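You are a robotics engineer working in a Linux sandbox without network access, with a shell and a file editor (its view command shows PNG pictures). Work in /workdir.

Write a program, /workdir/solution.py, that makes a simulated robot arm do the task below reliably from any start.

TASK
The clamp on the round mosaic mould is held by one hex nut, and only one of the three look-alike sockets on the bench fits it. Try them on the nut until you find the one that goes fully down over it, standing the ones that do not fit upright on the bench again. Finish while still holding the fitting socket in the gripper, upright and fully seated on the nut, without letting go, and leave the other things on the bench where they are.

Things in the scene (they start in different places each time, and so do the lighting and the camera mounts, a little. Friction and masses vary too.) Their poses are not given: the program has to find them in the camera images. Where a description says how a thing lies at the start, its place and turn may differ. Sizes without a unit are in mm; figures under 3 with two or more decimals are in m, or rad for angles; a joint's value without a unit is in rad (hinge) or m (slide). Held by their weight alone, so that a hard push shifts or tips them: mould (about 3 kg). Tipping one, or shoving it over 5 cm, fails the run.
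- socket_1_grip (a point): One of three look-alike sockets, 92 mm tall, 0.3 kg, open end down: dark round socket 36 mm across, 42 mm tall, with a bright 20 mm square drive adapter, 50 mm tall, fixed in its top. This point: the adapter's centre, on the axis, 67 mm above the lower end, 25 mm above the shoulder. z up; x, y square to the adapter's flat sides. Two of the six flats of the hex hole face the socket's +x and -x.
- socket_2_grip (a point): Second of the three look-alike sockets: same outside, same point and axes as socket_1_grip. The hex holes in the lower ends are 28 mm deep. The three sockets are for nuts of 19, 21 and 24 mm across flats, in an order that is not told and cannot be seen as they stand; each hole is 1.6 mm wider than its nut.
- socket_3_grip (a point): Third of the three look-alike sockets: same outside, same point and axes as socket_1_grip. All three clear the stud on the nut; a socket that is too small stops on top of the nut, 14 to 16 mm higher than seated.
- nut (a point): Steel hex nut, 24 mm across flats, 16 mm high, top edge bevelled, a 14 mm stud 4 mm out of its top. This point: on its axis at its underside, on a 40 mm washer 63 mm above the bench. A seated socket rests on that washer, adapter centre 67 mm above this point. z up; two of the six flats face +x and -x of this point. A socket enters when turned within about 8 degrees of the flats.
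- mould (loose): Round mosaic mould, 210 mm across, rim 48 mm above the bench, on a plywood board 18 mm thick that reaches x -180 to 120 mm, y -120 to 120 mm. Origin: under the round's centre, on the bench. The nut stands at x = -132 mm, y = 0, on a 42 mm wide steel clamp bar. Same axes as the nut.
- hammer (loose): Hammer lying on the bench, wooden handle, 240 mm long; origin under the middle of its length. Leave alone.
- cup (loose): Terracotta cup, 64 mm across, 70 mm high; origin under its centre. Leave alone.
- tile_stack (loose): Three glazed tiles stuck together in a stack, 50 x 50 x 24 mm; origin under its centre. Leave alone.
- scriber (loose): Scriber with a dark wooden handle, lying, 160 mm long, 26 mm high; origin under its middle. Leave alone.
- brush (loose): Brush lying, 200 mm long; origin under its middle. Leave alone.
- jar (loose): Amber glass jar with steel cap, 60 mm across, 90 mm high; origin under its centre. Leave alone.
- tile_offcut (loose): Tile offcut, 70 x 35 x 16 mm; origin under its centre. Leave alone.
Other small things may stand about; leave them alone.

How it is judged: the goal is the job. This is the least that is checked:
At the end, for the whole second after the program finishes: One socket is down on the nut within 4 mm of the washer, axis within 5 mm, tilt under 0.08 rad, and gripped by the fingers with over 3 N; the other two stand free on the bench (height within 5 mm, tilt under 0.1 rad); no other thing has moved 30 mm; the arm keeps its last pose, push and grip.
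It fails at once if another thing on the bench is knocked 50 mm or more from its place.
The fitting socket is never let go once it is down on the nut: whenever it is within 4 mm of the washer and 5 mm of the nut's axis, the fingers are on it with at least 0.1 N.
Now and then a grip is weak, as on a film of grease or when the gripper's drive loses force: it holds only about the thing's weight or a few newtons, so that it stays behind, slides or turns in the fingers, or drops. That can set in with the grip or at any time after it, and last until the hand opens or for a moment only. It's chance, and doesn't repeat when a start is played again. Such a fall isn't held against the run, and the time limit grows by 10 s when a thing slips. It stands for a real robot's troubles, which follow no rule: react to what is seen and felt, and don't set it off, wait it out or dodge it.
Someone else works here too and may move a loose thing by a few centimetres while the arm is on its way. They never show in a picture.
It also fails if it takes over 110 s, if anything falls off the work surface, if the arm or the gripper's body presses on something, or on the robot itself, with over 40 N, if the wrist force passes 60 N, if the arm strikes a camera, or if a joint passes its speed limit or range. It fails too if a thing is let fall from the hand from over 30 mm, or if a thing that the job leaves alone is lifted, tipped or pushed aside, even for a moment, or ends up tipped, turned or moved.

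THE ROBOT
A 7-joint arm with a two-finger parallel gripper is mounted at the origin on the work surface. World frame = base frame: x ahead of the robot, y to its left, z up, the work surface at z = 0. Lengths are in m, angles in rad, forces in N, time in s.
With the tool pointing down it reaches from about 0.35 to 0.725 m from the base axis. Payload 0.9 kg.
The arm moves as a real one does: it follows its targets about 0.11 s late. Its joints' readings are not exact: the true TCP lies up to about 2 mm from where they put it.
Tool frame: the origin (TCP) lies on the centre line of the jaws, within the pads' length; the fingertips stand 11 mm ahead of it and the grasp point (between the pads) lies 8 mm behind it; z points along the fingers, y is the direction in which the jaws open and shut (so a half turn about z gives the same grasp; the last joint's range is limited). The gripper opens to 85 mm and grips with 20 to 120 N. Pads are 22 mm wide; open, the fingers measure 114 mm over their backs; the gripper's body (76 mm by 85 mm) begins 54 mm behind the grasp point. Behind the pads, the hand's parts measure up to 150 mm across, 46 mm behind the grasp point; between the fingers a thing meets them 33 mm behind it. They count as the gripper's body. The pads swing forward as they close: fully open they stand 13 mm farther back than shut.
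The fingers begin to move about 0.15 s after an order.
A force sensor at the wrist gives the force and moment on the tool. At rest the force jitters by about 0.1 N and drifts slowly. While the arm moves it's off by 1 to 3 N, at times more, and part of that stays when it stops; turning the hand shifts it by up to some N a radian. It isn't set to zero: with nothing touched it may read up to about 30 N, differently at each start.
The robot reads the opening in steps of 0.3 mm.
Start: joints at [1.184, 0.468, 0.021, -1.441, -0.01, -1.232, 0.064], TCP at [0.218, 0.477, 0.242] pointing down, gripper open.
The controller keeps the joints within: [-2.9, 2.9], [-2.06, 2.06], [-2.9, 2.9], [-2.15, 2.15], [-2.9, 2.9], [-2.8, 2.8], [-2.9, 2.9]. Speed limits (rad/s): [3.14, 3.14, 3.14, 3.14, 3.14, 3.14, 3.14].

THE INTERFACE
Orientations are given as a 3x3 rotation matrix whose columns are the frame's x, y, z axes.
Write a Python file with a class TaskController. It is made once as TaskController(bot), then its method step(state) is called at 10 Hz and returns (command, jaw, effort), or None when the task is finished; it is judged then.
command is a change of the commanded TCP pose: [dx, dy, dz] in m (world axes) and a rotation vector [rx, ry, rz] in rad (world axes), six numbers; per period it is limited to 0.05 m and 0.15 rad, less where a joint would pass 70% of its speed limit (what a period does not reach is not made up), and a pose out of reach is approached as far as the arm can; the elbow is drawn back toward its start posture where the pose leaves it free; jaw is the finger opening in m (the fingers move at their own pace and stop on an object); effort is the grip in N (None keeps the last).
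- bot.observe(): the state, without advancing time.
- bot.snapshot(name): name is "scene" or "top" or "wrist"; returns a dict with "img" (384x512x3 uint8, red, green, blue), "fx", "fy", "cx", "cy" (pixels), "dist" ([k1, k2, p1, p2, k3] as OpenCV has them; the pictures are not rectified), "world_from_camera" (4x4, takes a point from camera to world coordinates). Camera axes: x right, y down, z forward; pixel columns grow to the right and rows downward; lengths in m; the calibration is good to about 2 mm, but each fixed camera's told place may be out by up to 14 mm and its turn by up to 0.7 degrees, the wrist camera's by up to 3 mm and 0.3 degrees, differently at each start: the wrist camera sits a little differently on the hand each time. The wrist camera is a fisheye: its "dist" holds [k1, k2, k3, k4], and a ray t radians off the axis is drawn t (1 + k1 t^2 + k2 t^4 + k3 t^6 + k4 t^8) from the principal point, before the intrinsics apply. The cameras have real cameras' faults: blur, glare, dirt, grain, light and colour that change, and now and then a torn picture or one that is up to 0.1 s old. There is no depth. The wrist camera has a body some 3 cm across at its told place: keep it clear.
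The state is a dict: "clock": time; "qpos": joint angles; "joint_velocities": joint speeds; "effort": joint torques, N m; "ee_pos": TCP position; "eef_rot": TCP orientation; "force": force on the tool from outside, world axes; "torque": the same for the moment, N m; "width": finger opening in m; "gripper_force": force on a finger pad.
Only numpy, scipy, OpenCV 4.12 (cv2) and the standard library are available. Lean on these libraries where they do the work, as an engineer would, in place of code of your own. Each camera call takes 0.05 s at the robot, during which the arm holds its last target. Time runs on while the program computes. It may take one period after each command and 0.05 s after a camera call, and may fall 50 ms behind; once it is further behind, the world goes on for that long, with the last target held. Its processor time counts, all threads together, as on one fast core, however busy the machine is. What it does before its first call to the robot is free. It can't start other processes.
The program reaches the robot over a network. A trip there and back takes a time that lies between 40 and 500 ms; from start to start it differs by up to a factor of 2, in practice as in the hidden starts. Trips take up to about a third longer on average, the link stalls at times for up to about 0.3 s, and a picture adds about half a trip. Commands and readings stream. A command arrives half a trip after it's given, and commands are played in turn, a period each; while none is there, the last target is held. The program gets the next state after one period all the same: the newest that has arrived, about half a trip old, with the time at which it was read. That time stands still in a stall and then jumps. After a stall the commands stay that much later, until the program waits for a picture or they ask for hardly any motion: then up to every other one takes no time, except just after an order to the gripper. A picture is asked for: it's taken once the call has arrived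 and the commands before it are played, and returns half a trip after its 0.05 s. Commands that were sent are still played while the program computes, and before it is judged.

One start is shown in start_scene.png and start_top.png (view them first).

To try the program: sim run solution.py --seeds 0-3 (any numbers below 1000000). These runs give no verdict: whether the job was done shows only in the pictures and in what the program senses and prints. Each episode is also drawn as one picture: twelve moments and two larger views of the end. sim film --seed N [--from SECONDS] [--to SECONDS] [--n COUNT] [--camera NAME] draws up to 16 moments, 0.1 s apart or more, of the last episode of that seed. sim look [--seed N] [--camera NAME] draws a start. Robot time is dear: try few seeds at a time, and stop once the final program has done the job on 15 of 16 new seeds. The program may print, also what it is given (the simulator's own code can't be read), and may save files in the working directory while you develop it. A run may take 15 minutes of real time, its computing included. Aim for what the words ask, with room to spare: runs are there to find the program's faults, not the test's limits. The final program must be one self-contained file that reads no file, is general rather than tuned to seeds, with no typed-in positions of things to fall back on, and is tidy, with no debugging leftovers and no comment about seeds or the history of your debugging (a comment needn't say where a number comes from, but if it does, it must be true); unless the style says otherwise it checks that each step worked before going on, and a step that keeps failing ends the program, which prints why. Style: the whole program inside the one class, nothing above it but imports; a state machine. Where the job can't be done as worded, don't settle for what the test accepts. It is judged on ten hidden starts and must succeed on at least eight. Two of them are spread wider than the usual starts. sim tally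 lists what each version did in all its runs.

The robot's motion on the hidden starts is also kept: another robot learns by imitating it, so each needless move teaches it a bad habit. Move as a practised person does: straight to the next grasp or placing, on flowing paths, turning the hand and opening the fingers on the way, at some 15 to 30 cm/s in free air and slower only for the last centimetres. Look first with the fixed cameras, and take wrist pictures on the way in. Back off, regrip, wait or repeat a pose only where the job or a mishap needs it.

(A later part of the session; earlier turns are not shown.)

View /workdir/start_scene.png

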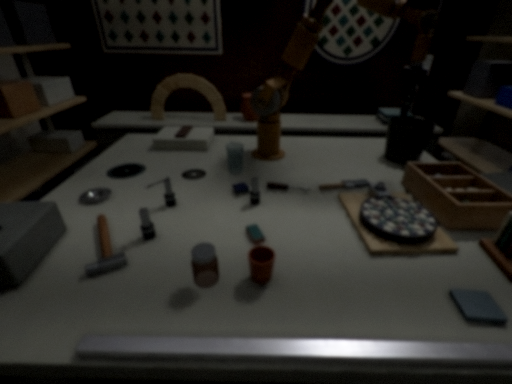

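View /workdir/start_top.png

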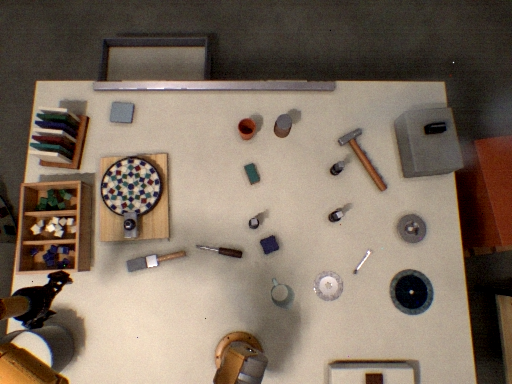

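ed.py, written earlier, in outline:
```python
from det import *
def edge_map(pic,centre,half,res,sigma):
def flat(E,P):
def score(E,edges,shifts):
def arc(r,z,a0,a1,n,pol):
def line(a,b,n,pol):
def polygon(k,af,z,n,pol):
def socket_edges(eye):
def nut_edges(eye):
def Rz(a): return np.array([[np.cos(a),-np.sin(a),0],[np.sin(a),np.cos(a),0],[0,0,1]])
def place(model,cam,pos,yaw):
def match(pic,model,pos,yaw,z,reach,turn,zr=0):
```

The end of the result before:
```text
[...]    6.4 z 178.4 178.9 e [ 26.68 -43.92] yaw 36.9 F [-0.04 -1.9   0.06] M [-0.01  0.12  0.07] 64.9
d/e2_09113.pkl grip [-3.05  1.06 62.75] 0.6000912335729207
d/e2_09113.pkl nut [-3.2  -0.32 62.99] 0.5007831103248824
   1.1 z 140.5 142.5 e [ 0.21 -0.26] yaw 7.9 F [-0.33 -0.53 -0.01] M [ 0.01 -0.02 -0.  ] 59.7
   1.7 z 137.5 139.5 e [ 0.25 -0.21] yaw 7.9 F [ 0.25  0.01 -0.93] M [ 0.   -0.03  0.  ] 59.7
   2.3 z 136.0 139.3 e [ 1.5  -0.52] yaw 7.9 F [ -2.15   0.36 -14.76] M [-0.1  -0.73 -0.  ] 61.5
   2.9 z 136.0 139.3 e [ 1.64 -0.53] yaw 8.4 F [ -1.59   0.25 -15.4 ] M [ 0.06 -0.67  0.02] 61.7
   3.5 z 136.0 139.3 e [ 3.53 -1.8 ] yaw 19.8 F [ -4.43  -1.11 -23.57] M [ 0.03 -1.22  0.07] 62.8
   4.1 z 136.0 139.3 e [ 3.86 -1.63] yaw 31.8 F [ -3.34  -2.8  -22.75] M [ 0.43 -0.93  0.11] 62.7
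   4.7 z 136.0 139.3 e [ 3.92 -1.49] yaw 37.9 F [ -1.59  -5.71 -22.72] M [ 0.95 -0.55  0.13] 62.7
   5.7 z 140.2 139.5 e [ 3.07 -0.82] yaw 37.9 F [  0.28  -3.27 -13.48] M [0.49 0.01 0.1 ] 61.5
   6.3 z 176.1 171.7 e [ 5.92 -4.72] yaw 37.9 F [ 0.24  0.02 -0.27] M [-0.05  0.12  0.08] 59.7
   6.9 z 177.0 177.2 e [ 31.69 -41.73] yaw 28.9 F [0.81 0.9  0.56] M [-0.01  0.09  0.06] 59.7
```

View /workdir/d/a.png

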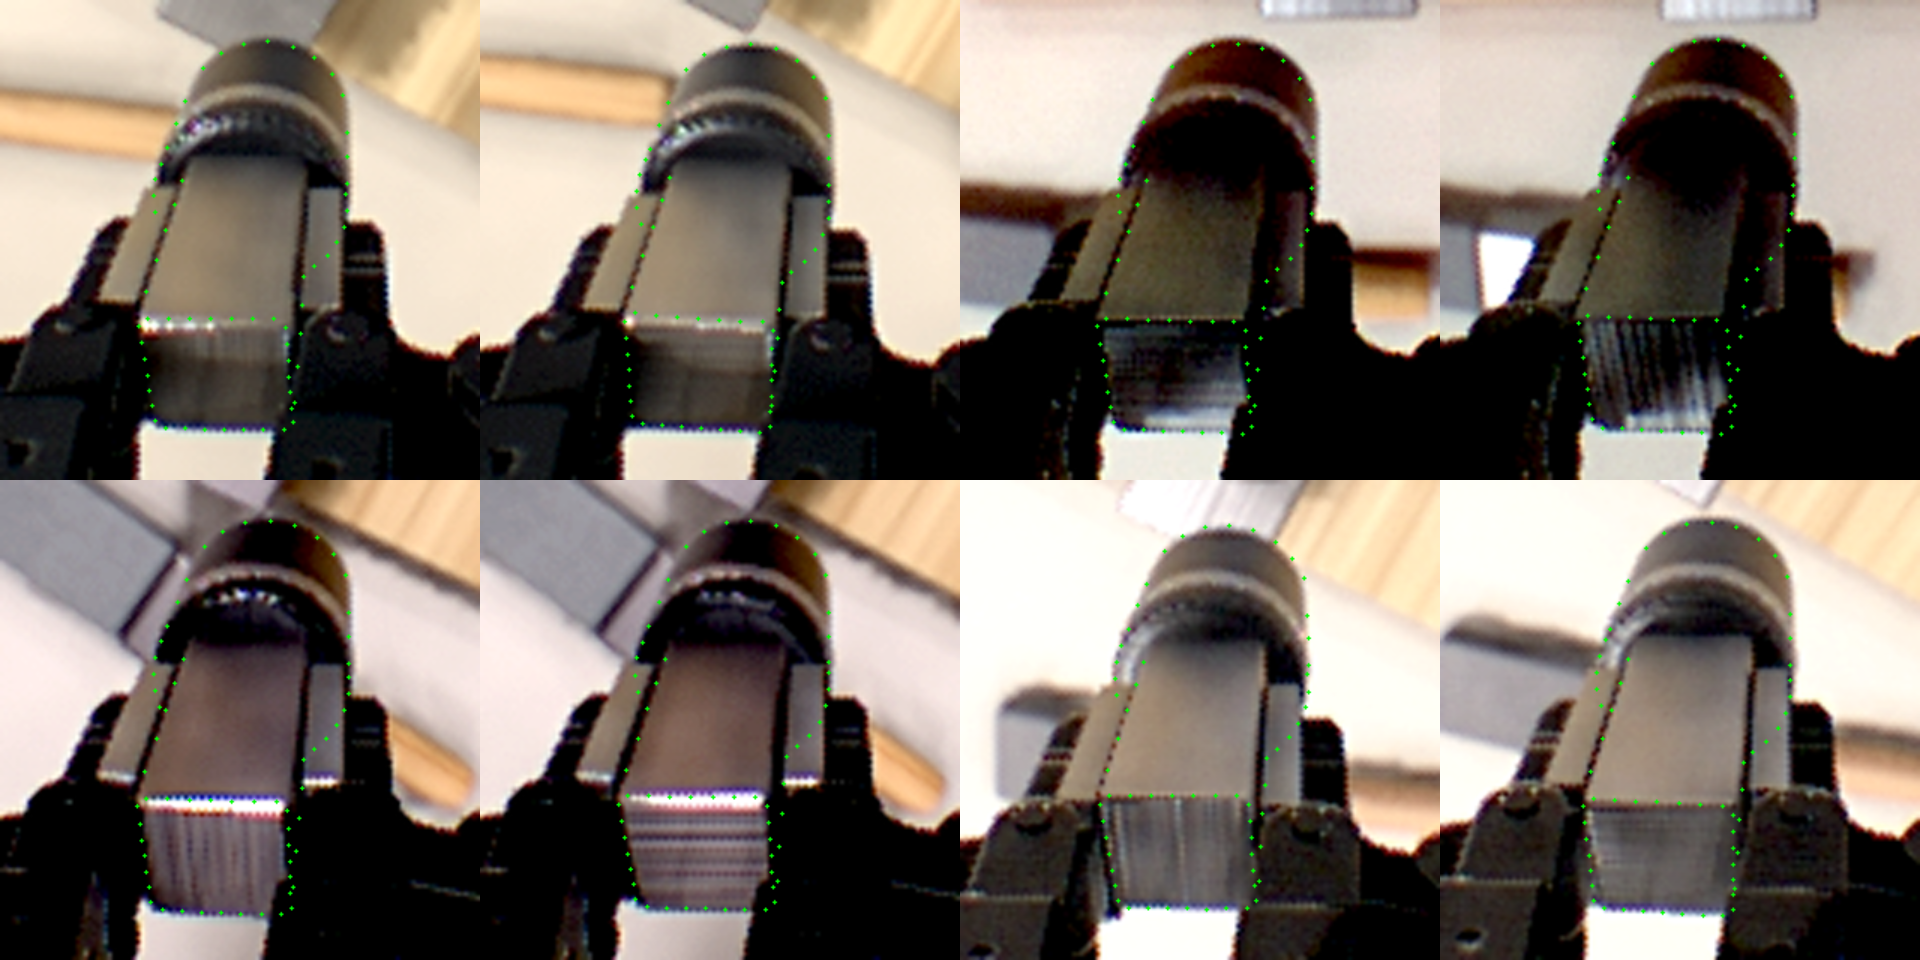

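```bash
cd /workdir; (sed '/^if __name__/,$d' det.py; sed '1d;/^if __name__/,$d' det2.py;sed '1d;/^if __name__/,$d' ed.py; echo "TAG='e3'"; cat base.txt; cat <<'E'
    def press(s,zmin,F,v=.0005):
        while s.p[2]>zmin and s.st['force'][2]-s.f0[2]<F:
            yield s.p-[0,0,v],s.Rc
    def run(s):
        top=s.snap('top','top'); sc=s.snap('scene','scene')
        c,_,_=mould(top); n,_,_=nut(top,c); C,S,S2,o=sockets(top,sc,c); k=np.argsort(-S*S2)[:3]
        k=sorted(k,key=lambda i:-C[i,1])
        ny=np.arctan2(*(c-n)[1::-1])
        for i in k:
            if s.st['clock']>72: return
            s.jaw=.05
            q=np.r_[C[i],0]; yaw=.7; e=np.array([np.cos(yaw),np.sin(yaw),0])
            yield from s.go(q-e*.01+[0,0,.16],yaw,.25)
            p=s.snap('wrist','sock',q=q); q,y,sc,_,_=match(p,socket_edges,q,yaw,.07,.05,.78)
            if sc<.45: print('nosock'); continue
            yield from s.go(q+[0,0,.115],y); yield from s.go(q+[0,0,.061],y,.1)
            s.jaw=0; s.eff=60
            yield from s.wait(10); qg=s.p.copy(); sg=s.st
            yield from s.go(q+[0,0,.18],y)
            yaw=ny+np.round((1.05-ny)/(np.pi/6))*np.pi/6; e=np.array([np.cos(yaw),np.sin(yaw),0])
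            yield from s.go(n-e*.05+[0,0,.165],yaw,.25); yield from s.wait(1)
            p=s.snap('wrist','nut',n=n,c=c,q=q,sg=sg); n,ny,sc,_,_=match(p,nut_edges,n,ny,.07,.05,.13); rec=s.pics[-1]
            st=s.bot.observe(); h,hy,hs,_,_=match(p,socket_edges,st['ee_pos']-[0,0,.061],yaw,.05,.006,0,.004)
            off=(h-st['ee_pos'])@st['eef_rot']
            yaw=ny+np.round((yaw-ny)/(np.pi/6))*np.pi/6; R=s.R(yaw)
            t=n-R@[off[0]+.0025,off[1],0]
            yield from s.go(t+[0,0,.152],yaw); yield from s.go(t+[0,0,.145],yaw); yield from s.wait(4)
            s.f0=s.st['force'].copy(); yield from s.press(.13,3); yield from s.wait(3)
            zc=s.st['ee_pos'][2]; print('zc',zc,s.p[2])
            if s.p[2]<.135: zc=.139; print('in at once')
            yield from s.go(t+[0,0,zc+.0018],yaw,.03); yield from s.wait(4); s.f0=s.st['force'].copy()
            t[2]=zc+.0018; t0=t.copy(); ctr=np.zeros(2); wid=[]
            for ax in(0,1):
                hit=[]
                for sg_ in(1,-1):
                    d=R[:,ax]*sg_; yield from s.go(t+d*.001,yaw,.03); H=[]
                    for j in range(30):
                        F=-(s.st['force']-s.f0)@d; x=s.st['ee_pos']@R[:,ax]; H.append((F,x))
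                        if F>2.5 and j>2: break
                        yield s.p+d*.0005,s.Rc
                    (F1,x1),(F2,x2)=H[-2:]; hit.append(x1+(x2-x1)*np.clip((2.5-F1)/(F2-F1),0,1))
                t=t+R[:,ax]*(np.mean(hit)-t@R[:,ax]); wid.append(hit[0]-hit[1])
            print('true-vis',np.round((t-t0)@R*1e3,2),'wid',np.round(np.array(wid)*1e3,1),'off',np.round(off*1e3,1),round(hs,2))
            rec.update(true=t.copy(),R=R,zc=zc,wid=wid)
            yield from s.go(t,yaw,.03); yield from s.wait(2); print('T',s.st['clock'])
            yield from s.press(.12,4,.0006); yield from s.wait(4); print(' z1',s.st['ee_pos'][2],s.p[2],np.round((s.st['force']-s.f0)@R,1))
            if s.p[2]>.132:
                yield from s.go(t,yaw,.05); yaw+=np.pi/6; yield from s.go(t,yaw); yield from s.wait(2)
                yield from s.press(.12,4,.0006); yield from s.wait(4); print(' z2',s.st['ee_pos'][2],s.p[2],np.round((s.st['force']-s.f0)@R,1))
            if s.p[2]<.132: s.snap('wrist','seated'); print('FIT'); return
            yield from s.go(s.p+[0,0,.04],yaw); yield from s.go(qg+[0,0,.12],y,.25); yield from s.go(qg+[0,0,.001],y,.15); yield from s.wait(1)
            s.jaw=.05; yield from s.wait(5); yield from s.go(qg+[0,0,.1],y)
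E
) > e3.py; sim run e3.py --seeds 4-9
```

```text
seed 4: ran (30.85 s, 0.51 s of it while the program computed)
  peaks (forces smoothed over 0.04 s; joint_speed as a share of its limit): {'wrist_N': 16.47, 'joint_speed': 0.24}
  printed:
    nosock
    zc 0.13935856376998787 0.13749999999999998
    true-vis [-2.08  1.29  0.  ] wid [12.7 14.2] off [-3.6  0.8 65.5] 0.48
    T 22.65
     z1 0.13718891470804342 0.13515856376998797 [ -2.8  -3.1 -11.1]
     z2 0.12413685073772257 0.12195856376998812 [ -1.1  -2.5 -12.8]
    FIT
    20611
seed 5: ran (29.92 s, 0.42 s of it while the program computed)
  peaks (forces smoothed over 0.04 s; joint_speed as a share of its limit): {'wrist_N': 16.12, 'joint_speed': 0.23}
  printed:
    zc 0.1368854780356754 0.13549999999999998
    true-vis [0.59 0.05 0.  ] wid [27.4  2. ] off [-3.3  1.1 64.2] 0.4
    T 22.5417
     z1 0.13637903108817678 0.13508547803567547 [-1.8 -3.3 -3.2]
     z2 0.12413594585161232 0.12188547803567562 [-7.  -7.8 -7.7]
    FIT
    04109
seed 6: ran (57.5 s, 0.52 s of it while the program computed)
  peaks (forces smoothed over 0.04 s; joint_speed as a share of its limit): {'wrist_N': 19.2, 'joint_speed': 0.24}
  printed:
    zc 0.13806852164203423 0.13549999999999998
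    true-vis [0.32 0.14 0.  ] wid [ 9.7 10.6] off [-1.5  1.3 60. ] 0.52
    T 21.6083
     z1 0.13786960503633933 0.13326852164203434 [ -6.7  -5.5 -12.7]
     z2 0.1393759256718258 0.1350685216420343 [ -1.7  -5.2 -13.7]
    zc 0.13103742739230265 0.12999999999999998
    in at once
    true-vis [-0.23  0.04  0.  ] wid [12.6 14.1] off [-0.7  1.1 61.2] 0.54
    T 52.1667
     z1 0.12477908325585083 0.12160000000000026 [ -3.4  -2.6 -15.8]
    FIT
    09290
seed 7: ran (61.86 s, 0.54 s of it while the program computed)
  peaks (forces smoothed over 0.04 s; joint_speed as a share of its limit): {'wrist_N': 15.58, 'joint_speed': 0.22}
  printed:
    zc 0.137732088502109 0.13499999999999998
    in at once
    true-vis [-0.49 -1.75  0.  ] wid [9.6 6.2] off [-2.7  0.3 63.7] 0.47
    T 19.7
     z1 0.13943412267685013 0.1360000000000001 [ -4.8  -5.  -13.1]
     z2 0.13953295737567112 0.1354000000000001 [ -3.9  -6.2 -16. ]
    zc 0.13061837413886385 0.12999999999999998
    in at once
    true-vis [ 0.25 -0.34  0.  ] wid [26.5 26. ] off [-1.5  2.8 65. ] 0.16
    T 56.2417
     z1 0.12038990797589236 0.11980000000000025 [-0.2  0.2 -0.2]
    FIT
    04922
seed 8: ran (90.29 s, 0.66 s of it while the program computed)
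  peaks (forces smoothed over 0.04 s; joint_speed as a share of its limit): {'wrist_N': 19.07, 'joint_speed': 0.44}; upsets: ['socket_1 was moved 16 mm at 34.8 s']
  printed:
    zc 0.1418696107195749 0.13849999999999998
    true-vis [-0.9  -2.08  0.  ] wid [ 9.8 10.5] off [-1.8 -2.  66. ] 0.58
    T 23.3333
     z1 0.13992656845276005 0.13646961071957503 [ -5.4  -5.4 -19.7]
     z2 0.14123933762105287 0.137669610719575 [ -2.5  -3.6 -19.3]
    zc 0.1407062909806513 0.13799999999999998
    true-vis [-0.25  8.58  0.  ] wid [6.8 8.3] off [-2.7 -2.1 65. ] 0.57
    T 53.2917
     z1 0.14062902940135363 0.13950629098065134 [ -1.6 -12.6 -13.1]
     z2 0.14065244400801524 0.1425062909806513 [ 1.  -8.5 -3.7]
    zc 0.13867589786060966 0.13649999999999998
    true-vis [ 0.59 -2.24  0.  ] wid [12.2 12.4] off [-1.7 -1.9 63.2] 0.56
    T 81.6917
     z1 0.13488361199265006 0.13387589786060977 [-2.7 -2.2 -8.4]
     z2 0.12358717166557126 0.1206758978606099 [ -2.3  -0.7 -18.5]
    FIT
    00326
seed 9: ran (85.26 s, 0.68 s of it while the program computed)
  peaks (forces smoothed over 0.04 s; joint_speed as a share of its limit): {'wrist_N': 21.39, 'joint_speed': 0.29}; upsets: ['socket_1 was moved 22 mm at 3.1 s']
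  printed:
    zc 0.13935133546850742 0.13699999999999998
    true-vis [-1.63  0.02  0.  ] wid [7.7 8.3] off [-4.2  1.7 63. ] 0.49
    T 19.9917
     z1 0.13927608284173196 0.1357513354685075 [ -1.6  -2.3 -15.9]
     z2 0.13917637310547784 0.1357513354685075 [ -1.8  -2.8 -16.5]
    zc 0.14005086175191428 0.13799999999999998
    true-vis [-1.29 -1.29  0.  ] wid [10.   9.5] off [-2.9  0.8 65. ] 0.52
    T 48.825
     z1 0.13991529765007218 0.13645086175191437 [ -2.4  -3.8 -16.8]
     z2 0.13824101486710288 0.1352508617519144 [ -2.4  -3.2 -16.6]
    zc 0.13612746212016627 0.13599999999999998
    true-vis [-0.56  3.96  0.  ] wid [1.3 0.2] off [-4.4 -0.1 64. ] 0.53
    T 75.9167
     z1 0.14019695898777076 0.13792746212016627 [  4.1  -1.1 -12.2]
     z2 0.14010332797268552 0.13792746212016627 [  5.9  -3.  -18.7]
    09206
seed 4 drawn, picture: /workdir/pics/film_26_4.png
seed 5 drawn, picture: /workdir/pics/film_26_5.png
seed 6 drawn, picture: /workdir/pics/film_26_6.png
seed 7 drawn, picture: /workdir/pics/film_26_7.png
seed 8 drawn, picture: /workdir/pics/film_26_8.png
seed 9 drawn, picture: /workdir/pics/film_26_9.png
6 run
```

View /workdir/pics/film_26_7.png

```bash
cd /workdir; cat > v6.py <<'E'
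from ed import *
import sys
np.set_printoptions(precision=2,suppress=True,linewidth=170)
D=pickle.load(open(sys.argv[1],'rb')); a,b=map(float,sys.argv[2:4]); k=int(sys.argv[4]); L=[l for l in D['log'] if a<l['clock']<b]; l0=L[0]
for l in L[::k]:
    R=l0['eef_rot']; print('%.1f'%l['clock'],'cmd',(l['p']-l0['p'])@R*1e3*[1,1,0]+[0,0,l['p'][2]*1e3],'ee',(l['ee_pos']-l0['p'])@R*1e3*[1,1,0]+[0,0,l['ee_pos'][2]*1e3],'yaw %.1f'%np.degrees(np.arctan2(l['eef_rot'][1,0],l['eef_rot'][0,0])),'F',(l['force']-l0['force'])@R,'M',(l['torque']-l0['torque'])@R,'%.1f %.1f'%(l['gripper_force'],l['width']*1e3))
E
python3 v6.py d/e3_04922.pkl 31 41 3; echo; python3 v6.py d/e3_09206.pkl 67.5 83 2
```

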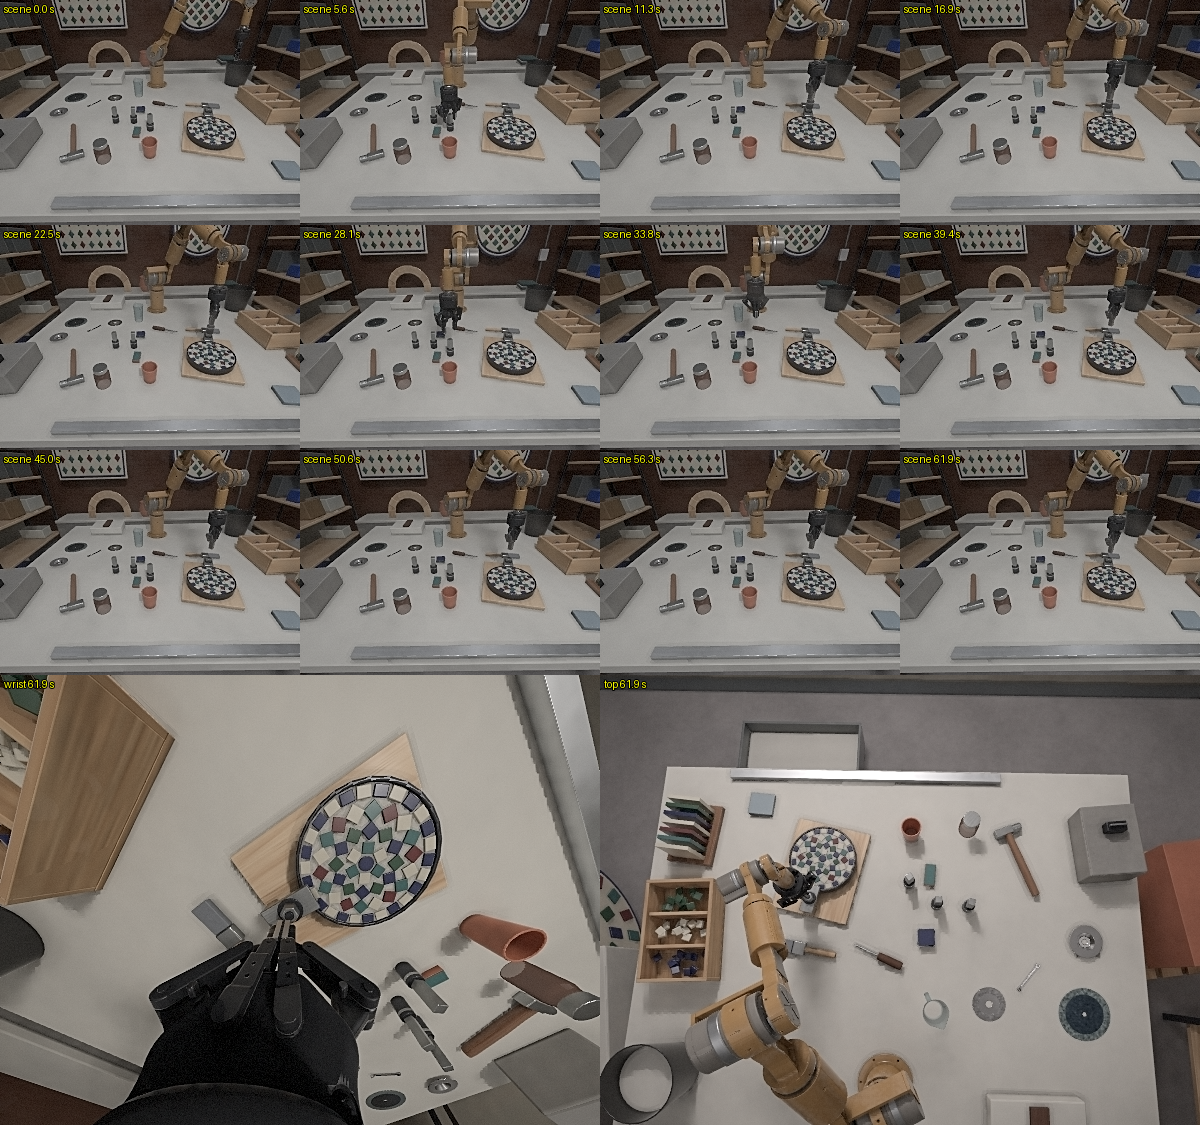

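```text
31.1 cmd [ 0.  0. 61.] ee [ 0.16 -0.4  74.7 ] yaw 1.7 F [0. 0. 0.] M [0. 0. 0.] 0.0 50.1
31.4 cmd [ 0.  0. 61.] ee [ 0.03 -0.28 61.61] yaw 1.7 F [-0.87 -0.72 -1.9 ] M [ 0.01  0.01 -0.  ] 0.0 50.1
31.7 cmd [ 0.  0. 61.] ee [ 0.21 -0.26 60.8 ] yaw 1.7 F [ -2.49  -2.45 -11.21] M [ 0.31 -0.36  0.01] 61.6 19.4
32.0 cmd [ 0.  0. 61.] ee [-0.15 -0.34 59.89] yaw 1.7 F [-0.69 -0.36 -1.83] M [-0.05  0.08 -0.01] 8.6 20.0
32.3 cmd [ 0.02 -0.   79.59] ee [-0.28 -0.31 60.99] yaw 1.7 F [-0.92 -0.68 -0.28] M [-0.04 -0.02 -0.01] 8.3 20.0
32.6 cmd [  0.09  -0.01 142.35] ee [-1.75 -0.65 85.98] yaw 1.7 F [-1.22  0.29  1.23] M [-0.03  0.01  0.  ] 4.2 20.0
32.9 cmd [  0.13  -0.01 180.  ] ee [ -0.5   -0.49 147.35] yaw 1.7 F [-1.36 -0.83 -1.53] M [ 0.02  0.   -0.01] 0.0 0.0
33.2 cmd [ -1.67 -28.94 178.76] ee [  0.06  -1.41 180.29] yaw 1.9 F [-0.77 -0.41 -0.82] M [ 0.01 -0.    0.  ] 0.0 0.0
33.5 cmd [  -6.09 -100.28  175.71] ee [ -2.12 -37.56 179.01] yaw 6.6 F [ 0.8   1.04 -1.53] M [-0.01  0.   -0.  ] 0.0 0.0
33.8 cmd [ -11.71 -190.9   171.84] ee [  -6.55 -113.57  176.02] yaw 16.5 F [-1.85  0.29 -4.06] M [-0.   -0.01 -0.04] 0.0 0.0
34.1 cmd [ -17.08 -277.67  168.13] ee [ -12.12 -202.18  172.39] yaw 28.1 F [-0.64 -1.2   0.44] M [ 0.02 -0.   -0.07] 0.0 0.0
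34.4 cmd [ -20.79 -337.45  165.57] ee [ -18.67 -286.57  170.18] yaw 39.2 F [-0.22 -1.75 -0.46] M [ 0.05 -0.   -0.11] 0.0 0.0
34.7 cmd [ -21.62 -350.87  165.  ] ee [ -21.57 -342.14  167.05] yaw 46.5 F [-0.36 -1.63 -2.03] M [ 0.07 -0.01 -0.14] 0.0 0.0
35.3 cmd [  -0.71 -375.15  156.58] ee [ -19.65 -352.74  165.22] yaw 47.7 F [-0.7  -0.69 -1.25] M [ 0.   -0.04 -0.15] 0.0 0.0
35.6 cmd [  10.65 -388.34  150.19] ee [   2.58 -380.46  155.44] yaw 46.4 F [-0.87 -1.25 -2.  ] M [ 0.04  0.01 -0.14] 0.0 0.0
35.9 cmd [  10.64 -388.34  145.  ] ee [  10.43 -388.33  149.83] yaw 46.0 F [-1.17 -0.85 -1.59] M [ 0.01 -0.03 -0.14] 0.0 0.0
36.2 cmd [  10.64 -388.34  145.  ] ee [  11.52 -388.52  146.33] yaw 46.0 F [-0.86 -0.57 -1.46] M [ 0.03 -0.02 -0.13] 0.0 0.0
36.5 cmd [  10.64 -388.34  143.5 ] ee [  10.72 -388.48  145.36] yaw 46.0 F [-0.42 -0.79 -1.36] M [ 0.03  0.   -0.14] 0.0 0.0
36.8 cmd [  10.64 -388.34  142.  ] ee [  10.53 -388.49  143.68] yaw 46.0 F [-1.09 -0.95 -1.5 ] M [ 0.03 -0.01 -0.15] 0.0 0.0
37.1 cmd [  10.64 -388.34  140.5 ] ee [  10.51 -388.49  142.19] yaw 46.0 F [-0.3  -0.52 -1.1 ] M [ 0.03 -0.   -0.13] 0.0 0.0
37.4 cmd [  10.64 -388.34  139.  ] ee [  10.53 -388.48  140.68] yaw 46.0 F [-0.87 -1.04 -1.46] M [ 0.03 -0.01 -0.14] 0.0 0.0
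37.7 cmd [  10.63 -388.34  137.5 ] ee [  10.63 -388.53  139.34] yaw 46.0 F [-0.14 -0.95 -1.15] M [ 0.02 -0.   -0.13] 0.0 0.0
38.0 cmd [  10.63 -388.34  136.  ] ee [  10.81 -388.61  137.92] yaw 46.0 F [-0.5  -0.72 -1.25] M [ 0.03 -0.01 -0.14] 0.0 0.0
38.3 cmd [  10.63 -388.34  134.5 ] ee [  11.04 -388.72  136.54] yaw 46.0 F [-0.66 -0.99 -1.24] M [ 0.03 -0.01 -0.14] 0.0 0.0
38.6 cmd [  10.63 -388.34  133.  ] ee [  11.3  -388.84  135.22] yaw 46.0 F [-0.56 -0.58 -1.36] M [ 0.03 -0.01 -0.14] 0.0 0.0
38.9 cmd [  10.63 -388.34  131.5 ] ee [  11.31 -388.84  133.73] yaw 46.0 F [-0.88 -1.07 -0.94] M [ 0.03 -0.01 -0.14] 0.0 0.0
39.2 cmd [  10.63 -388.34  130.  ] ee [  10.87 -388.63  131.91] yaw 46.0 F [-0.56 -0.88 -1.38] M [ 0.03 -0.   -0.13] 0.0 0.0
39.5 cmd [  10.63 -388.34  130.  ] ee [  10.79 -388.58  130.62] yaw 46.0 F [-0.64 -0.89 -1.31] M [ 0.03 -0.   -0.14] 0.0 0.0
39.8 cmd [  10.63 -388.34  135.4 ] ee [  10.56 -388.51  130.51] yaw 46.0 F [-0.64 -0.89 -1.47] M [ 0.03 -0.01 -0.15] 0.0 0.0
40.1 cmd [  10.64 -388.34  140.8 ] ee [   9.68 -388.15  133.89] yaw 46.0 F [-1.04 -0.82 -0.62] M [ 0.03 -0.   -0.14] 0.0 0.0
40.4 cmd [  10.64 -388.34  140.8 ] ee [  10.7  -388.58  140.98] yaw 46.0 F [-0.83 -0.51 -1.08] M [ 0.03 -0.01 -0.15] 0.0 0.0
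40.7 cmd [  11.17 -388.86  140.8 ] ee [  10.77 -388.61  141.3 ] yaw 46.0 F [-0.72 -0.89 -1.18] M [ 0.02 -0.02 -0.14] 0.0 0.0

67.5 cmd [  0.   0. 145.] ee [  0.58  -0.86 151.56] yaw 73.4 F [0. 0. 0.] M [0. 0. 0.] 59.6 19.4
67.7 cmd [  0.   0. 145.] ee [  0.1    1.46 148.46] yaw 73.3 F [-0.51  0.09 -0.09] M [-0.02 -0.1  -0.  ] 59.6 19.4
67.9 cmd [  0.   0. 145.] ee [  0.65   1.08 146.42] yaw 73.3 F [-0.67  0.27  0.16] M [ 0.01 -0.09 -0.01] 59.6 19.4
68.1 cmd [ -0.   0. 144.] ee [  0.23   0.34 145.78] yaw 73.3 F [-0.84  0.14  0.75] M [ 0.   -0.09 -0.01] 59.6 19.4
68.3 cmd [ -0.   0. 143.] ee [ -0.08  -0.11 144.9 ] yaw 73.3 F [-0.32  0.29 -0.  ] M [-0.   -0.09 -0.01] 59.6 19.4
68.5 cmd [ -0.01   0.01 142.  ] ee [ -0.29  -0.33 143.6 ] yaw 73.3 F [-0.8   0.73 -0.09] M [-0.   -0.1  -0.01] 59.6 19.4
68.7 cmd [ -0.01   0.01 141.  ] ee [ -0.43  -0.49 142.48] yaw 73.3 F [-0.92  0.11  0.31] M [-0.   -0.09 -0.  ] 59.6 19.4
68.9 cmd [ -0.01   0.01 140.  ] ee [ -0.19  -0.29 141.65] yaw 73.3 F [-0.65  0.61 -0.13] M [-0.01 -0.09 -0.01] 59.6 19.4
69.1 cmd [ -0.01   0.01 139.  ] ee [  0.11  -0.01 140.88] yaw 73.3 F [-0.87  0.11  0.3 ] M [-0.01 -0.1  -0.01] 59.6 19.4
69.3 cmd [ -0.01   0.01 138.  ] ee [  0.18   0.08 139.95] yaw 73.3 F [-1.19  0.13  0.35] M [-0.   -0.09 -0.  ] 59.6 19.4
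69.5 cmd [ -0.02   0.01 137.  ] ee [  0.09  -0.12 138.98] yaw 73.3 F [-1.33 -1.17 -0.84] M [ 0.22 -0.22 -0.01] 59.7 19.4
69.7 cmd [ -0.02   0.02 136.  ] ee [ -0.12  -0.34 138.08] yaw 73.3 F [-2.25 -2.44 -3.14] M [ 0.62 -0.54  0.  ] 60.0 19.4
69.9 cmd [ -0.02   0.02 136.  ] ee [ -0.32  -0.61 136.75] yaw 73.3 F [-4.37 -4.11 -1.11] M [ 1.04 -0.92  0.  ] 59.6 19.4
70.0 cmd [ -0.02   0.01 136.5 ] ee [ -0.37  -0.68 136.08] yaw 73.3 F [-4.34 -3.53 -0.83] M [ 0.98 -0.86 -0.  ] 59.6 19.4
70.3 cmd [ -0.01   0.01 137.93] ee [ -0.44  -0.73 135.9 ] yaw 73.3 F [-3.78 -3.57 -0.53] M [ 0.98 -0.78 -0.01] 59.6 19.4
70.5 cmd [ -0.01   0.01 137.93] ee [ -0.4   -0.66 136.15] yaw 73.3 F [-5.15 -4.57  1.58] M [ 1.2  -1.06  0.  ] 59.4 19.4
70.7 cmd [ -0.01   0.01 137.93] ee [ -0.35  -0.62 136.68] yaw 73.3 F [-4.74 -4.44  1.29] M [ 1.16 -1.02 -0.  ] 59.4 19.4
70.9 cmd [  0.73   0.01 137.93] ee [ -0.36  -0.59 136.95] yaw 73.3 F [-4.65 -4.33  1.42] M [ 1.15 -1.03 -0.01] 59.4 19.4
71.1 cmd [  1.49   0.02 137.93] ee [ -0.31  -0.55 137.27] yaw 73.3 F [-5.22 -4.73  1.24] M [ 1.15 -1.1   0.01] 59.4 19.4
71.3 cmd [  2.49   0.02 137.93] ee [ -0.13  -0.53 137.25] yaw 73.3 F [-6.39 -4.71  0.27] M [ 1.2  -1.35 -0.  ] 59.5 19.4
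71.5 cmd [  3.49   0.02 137.93] ee [  0.07  -0.51 137.2 ] yaw 73.3 F [-7.31 -5.06 -0.58] M [ 1.25 -1.66 -0.01] 59.6 19.4
71.7 cmd [  1.24   0.01 137.93] ee [  0.24  -0.46 137.13] yaw 73.2 F [-8.6  -5.39 -1.25] M [ 1.31 -2.   -0.01] 59.7 19.4
71.9 cmd [ -1.01   0.01 137.93] ee [  0.32  -0.47 137.07] yaw 73.2 F [-8.69 -5.58 -1.39] M [ 1.31 -1.98 -0.01] 59.8 19.4
72.1 cmd [ -2.01   0.01 137.93] ee [  0.05  -0.4  137.01] yaw 73.3 F [-6.37 -6.35 -1.93] M [ 1.45 -1.45  0.02] 59.8 19.4
72.3 cmd [ -3.01   0.   137.93] ee [ -0.34  -0.43 136.31] yaw 73.3 F [-4.2  -5.86 -1.26] M [ 1.42 -0.96 -0.01] 59.8 19.4
72.5 cmd [ -4.01   0.   137.93] ee [ -0.64  -0.41 136.08] yaw 73.3 F [-3.05 -5.66 -0.1 ] M [ 1.41 -0.61  0.01] 59.8 19.4
72.7 cmd [ -5.01  -0.   137.93] ee [ -1.24  -0.22 136.13] yaw 73.3 F [-2.16 -4.93  0.72] M [ 1.3  -0.39  0.02] 59.7 19.4
72.9 cmd [ -2.8    0.51 137.93] ee [ -1.51  -0.2  136.2 ] yaw 73.3 F [-0.86 -4.89  0.58] M [ 1.3  -0.08  0.01] 59.6 19.4
73.1 cmd [ -0.58   1.01 137.93] ee [ -1.6   -0.26 136.3 ] yaw 73.3 F [-0.57 -4.48  1.29] M [1.13 0.01 0.01] 59.6 19.4
73.3 cmd [ -0.58   2.01 137.93] ee [ -1.37  -0.24 136.93] yaw 73.3 F [-2.14 -4.71  1.39] M [ 1.09 -0.38  0.  ] 59.7 19.4
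73.5 cmd [ -0.58   3.01 137.93] ee [ -0.64   0.86 138.84] yaw 73.2 F [-4.01 -5.34 -2.68] M [ 1.37 -0.83 -0.  ] 59.9 19.4
73.7 cmd [ -0.59   4.01 137.93] ee [ -0.46   1.38 139.53] yaw 73.2 F [-4.22 -6.28 -2.71] M [ 1.5  -0.92 -0.  ] 60.0 19.4
73.9 cmd [ -0.59   5.01 137.93] ee [  1.1    3.66 140.29] yaw 73.3 F [-2.33 -3.08 -7.25] M [ 0.86 -0.54  0.  ] 60.6 19.4
74.1 cmd [ -0.59   6.01 137.93] ee [  1.23   3.83 140.19] yaw 73.4 F [ -2.98  -4.68 -10.09] M [ 1.25 -0.69  0.  ] 60.9 19.4
74.3 cmd [ -0.59   7.01 137.93] ee [  1.27   4.08 140.13] yaw 73.5 F [ -2.3   -6.89 -11.22] M [ 1.91 -0.54  0.01] 61.1 19.4
74.5 cmd [ -0.59   6.63 137.93] ee [  1.28   4.34 140.1 ] yaw 73.5 F [ -2.1   -9.01 -12.49] M [ 2.43 -0.5   0.03] 61.3 19.4
74.7 cmd [ -0.58   2.   137.93] ee [  1.29   4.57 140.08] yaw 73.5 F [ -2.61 -10.62 -13.93] M [ 2.8  -0.59  0.04] 61.5 19.4
74.9 cmd [ -0.58  -0.99 137.93] ee [  1.29   4.55 140.05] yaw 73.5 F [ -2.69  -9.76 -14.03] M [ 2.68 -0.56  0.04] 61.5 19.4
75.1 cmd [ -0.57  -1.99 137.93] ee [  1.15   4.   140.16] yaw 73.3 F [ -2.37  -2.91 -14.47] M [ 0.97 -0.55 -0.  ] 61.7 19.4
75.3 cmd [ -0.57  -1.82 137.93] ee [  0.99   3.58 140.22] yaw 73.3 F [ -1.81  -0.06 -12.78] M [ 0.19 -0.45 -0.01] 61.4 19.4
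75.5 cmd [ -0.58   1.69 137.93] ee [  0.89   3.33 140.25] yaw 73.2 F [ -1.83   1.46 -11.45] M [-0.18 -0.39 -0.02] 61.3 19.4
75.7 cmd [ -0.59   3.97 137.93] ee [  0.9    3.32 140.27] yaw 73.2 F [ -1.31   1.07 -11.4 ] M [-0.11 -0.33 -0.01] 61.3 19.4
75.9 cmd [ -0.59   3.97 137.93] ee [  0.63   3.84 140.27] yaw 73.4 F [-0.33 -4.02 -9.13] M [ 1.04 -0.02  0.02] 60.8 19.4
76.1 cmd [ -0.59   3.97 137.93] ee [  0.43   4.27 140.18] yaw 73.3 F [ -0.72  -5.65 -10.93] M [ 1.55 -0.12  0.02] 61.0 19.4
76.3 cmd [ -0.59   3.97 137.93] ee [  0.44   4.27 140.2 ] yaw 73.4 F [ -0.62  -5.52 -10.89] M [ 1.56 -0.12  0.03] 61.0 19.4
76.5 cmd [ -0.59   3.97 137.93] ee [  0.46   4.27 140.22] yaw 73.4 F [ -1.11  -5.3  -11.  ] M [ 1.5  -0.2   0.03] 61.0 19.4
76.7 cmd [ -0.59   3.97 137.93] ee [  0.45   4.29 140.19] yaw 73.4 F [ -1.15  -5.54 -11.07] M [ 1.54 -0.22  0.02] 61.0 19.4
76.9 cmd [ -0.59   3.97 137.93] ee [  0.46   4.3  140.18] yaw 73.4 F [ -1.38  -5.28 -11.03] M [ 1.47 -0.27  0.02] 61.0 19.4
77.1 cmd [ -0.59   3.97 137.93] ee [  0.63   4.47 140.08] yaw 75.2 F [ -1.75  -5.81 -18.9 ] M [ 1.84 -0.41  0.05] 62.0 19.4
77.3 cmd [ -0.59   3.97 137.93] ee [  1.6    4.41 139.99] yaw 81.8 F [ -3.18  -9.46 -21.65] M [ 2.57 -0.77  0.08] 62.5 19.4
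77.5 cmd [ -0.59   3.97 137.93] ee [  1.63   4.49 140.02] yaw 90.4 F [ -1.83  -7.54 -19.13] M [ 2.08 -0.44  0.12] 62.4 19.4
77.7 cmd [ -0.59   3.97 137.93] ee [  1.53   4.95 140.03] yaw 97.9 F [ -2.46  -6.8  -17.49] M [ 1.93 -0.29  0.15] 62.2 19.4
77.9 cmd [ -0.59   3.97 137.93] ee [  1.89   4.77 140.06] yaw 102.5 F [ -0.6   -7.44 -18.79] M [ 1.99 -0.2   0.16] 62.2 19.4
78.1 cmd [ -0.59   3.97 137.93] ee [  1.89   4.75 140.06] yaw 103.3 F [  0.46  -7.6  -18.24] M [2.16 0.09 0.19] 62.1 19.4
78.3 cmd [ -0.58   3.96 142.09] ee [  1.72   4.71 140.11] yaw 103.3 F [  1.97  -6.69 -16.08] M [1.88 0.4  0.18] 61.9 19.4
78.5 cmd [ -0.54   3.92 163.85] ee [  1.54   4.59 140.19] yaw 103.3 F [  2.65  -4.84 -10.86] M [1.46 0.57 0.17] 61.2 19.4
78.7 cmd [ -0.51   3.9  177.93] ee [ -1.95   4.58 143.9 ] yaw 103.3 F [-1.33 -0.95  1.89] M [ 0.31 -0.07  0.12] 59.7 19.4
78.9 cmd [-10.01   4.24 177.98] ee [ -0.55   5.37 168.91] yaw 103.2 F [-0.11 -0.15  0.12] M [ 0.12 -0.03  0.1 ] 59.7 19.4
79.1 cmd [-36.54   5.17 178.11] ee [ -0.77   4.78 178.57] yaw 103.2 F [-0.41 -0.64  0.02] M [ 0.15 -0.03  0.11] 59.7 19.4
79.3 cmd [-77.13   6.6  178.32] ee [-13.99   3.46 178.89] yaw 101.8 F [ 0.87 -0.08  0.38] M [0.14 0.03 0.11] 59.8 19.4
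79.5 cmd [-128.83    8.42  178.58] ee [-45.58   5.12 178.98] yaw 98.6 F [ 0.08 -0.05  1.43] M [0.1  0.   0.09] 59.7 19.4
79.7 cmd [-188.67   10.53  178.88] ee [-89.2    6.91 179.33] yaw 94.0 F [ 0.61 -1.11 -0.86] M [ 0.08 -0.01  0.08] 59.7 19.4
79.9 cmd [-253.69   12.82  179.21] ee [-143.12    9.    179.7 ] yaw 88.4 F [-0.4   0.36 -0.13] M [ 0.06 -0.04  0.06] 59.7 19.4
80.1 cmd [-320.94   15.19  179.55] ee [-204.42   11.33  180.1 ] yaw 81.9 F [-3.27  2.21 -1.68] M [ 0.04 -0.07  0.03] 59.7 19.4
80.3 cmd [-387.44   17.54  179.89] ee [-270.12   13.77  180.52] yaw 75.0 F [1.02 0.23 1.64] M [ 0.01 -0.08  0.  ] 59.7 19.4
80.5 cmd [-450.24   19.75  180.2 ] ee [-337.21   16.17  180.91] yaw 68.0 F [ 0.03  0.65 -0.33] M [-0.01 -0.13 -0.02] 59.7 19.4
80.7 cmd [-506.38   21.73  180.49] ee [-402.93   17.16  181.88] yaw 61.0 F [-3.78 -3.09  0.41] M [ 0.02 -0.16 -0.05] 59.7 19.4
80.9 cmd [-552.89   23.37  180.72] ee [-464.05   19.37  182.28] yaw 54.5 F [-2.27 -2.17 -2.25] M [-0.04 -0.19 -0.08] 59.7 19.4
81.1 cmd [-586.83   24.56  180.89] ee [-517.8    21.22  182.6 ] yaw 48.9 F [-1.31 -0.5  -1.97] M [-0.05 -0.22 -0.09] 59.7 19.4
81.3 cmd [-605.21   25.21  180.99] ee [-559.9    22.49  182.86] yaw 44.4 F [-1.72  0.1   0.95] M [-0.07 -0.24 -0.11] 59.7 19.4
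81.5 cmd [-607.65   25.3   177.67] ee [-593.63   22.23  183.42] yaw 40.8 F [-0.91  0.43 -1.33] M [-0.06 -0.29 -0.13] 59.7 19.4
81.7 cmd [-607.7    25.34  155.3 ] ee [-605.41   24.6   182.39] yaw 39.6 F [-1.7   0.16 -0.38] M [-0.1  -0.23 -0.13] 59.7 19.4
81.9 cmd [-607.76   25.39  121.5 ] ee [-607.64   27.31  176.4 ] yaw 39.6 F [-1.95  0.78 -0.62] M [-0.13 -0.26 -0.13] 59.7 19.4
82.1 cmd [-607.83   25.45   87.7 ] ee [-608.13   26.12  149.46] yaw 39.6 F [-3.06 -0.15 -1.73] M [-0.06 -0.24 -0.13] 59.7 19.4
82.3 cmd [-607.87   25.49   65.33] ee [-608.18   26.1   113.69] yaw 39.6 F [-1.67  0.47  0.68] M [-0.09 -0.23 -0.13] 59.7 19.4
82.5 cmd [-607.87   25.49   62.  ] ee [-608.1    25.9    83.12] yaw 39.6 F [-1.62  0.92 -0.22] M [-0.09 -0.23 -0.13] 59.7 19.4
82.7 cmd [-607.87   25.49   62.  ] ee [-607.72   25.53   64.49] yaw 39.6 F [-1.56 -1.23  0.68] M [-0.08 -0.23 -0.13] 59.7 19.4
82.9 cmd [-607.87   25.49   62.  ] ee [-607.27   25.86   62.21] yaw 39.5 F [-1.   -0.23 -0.04] M [-0.08 -0.23 -0.12] 19.2 19.7
```

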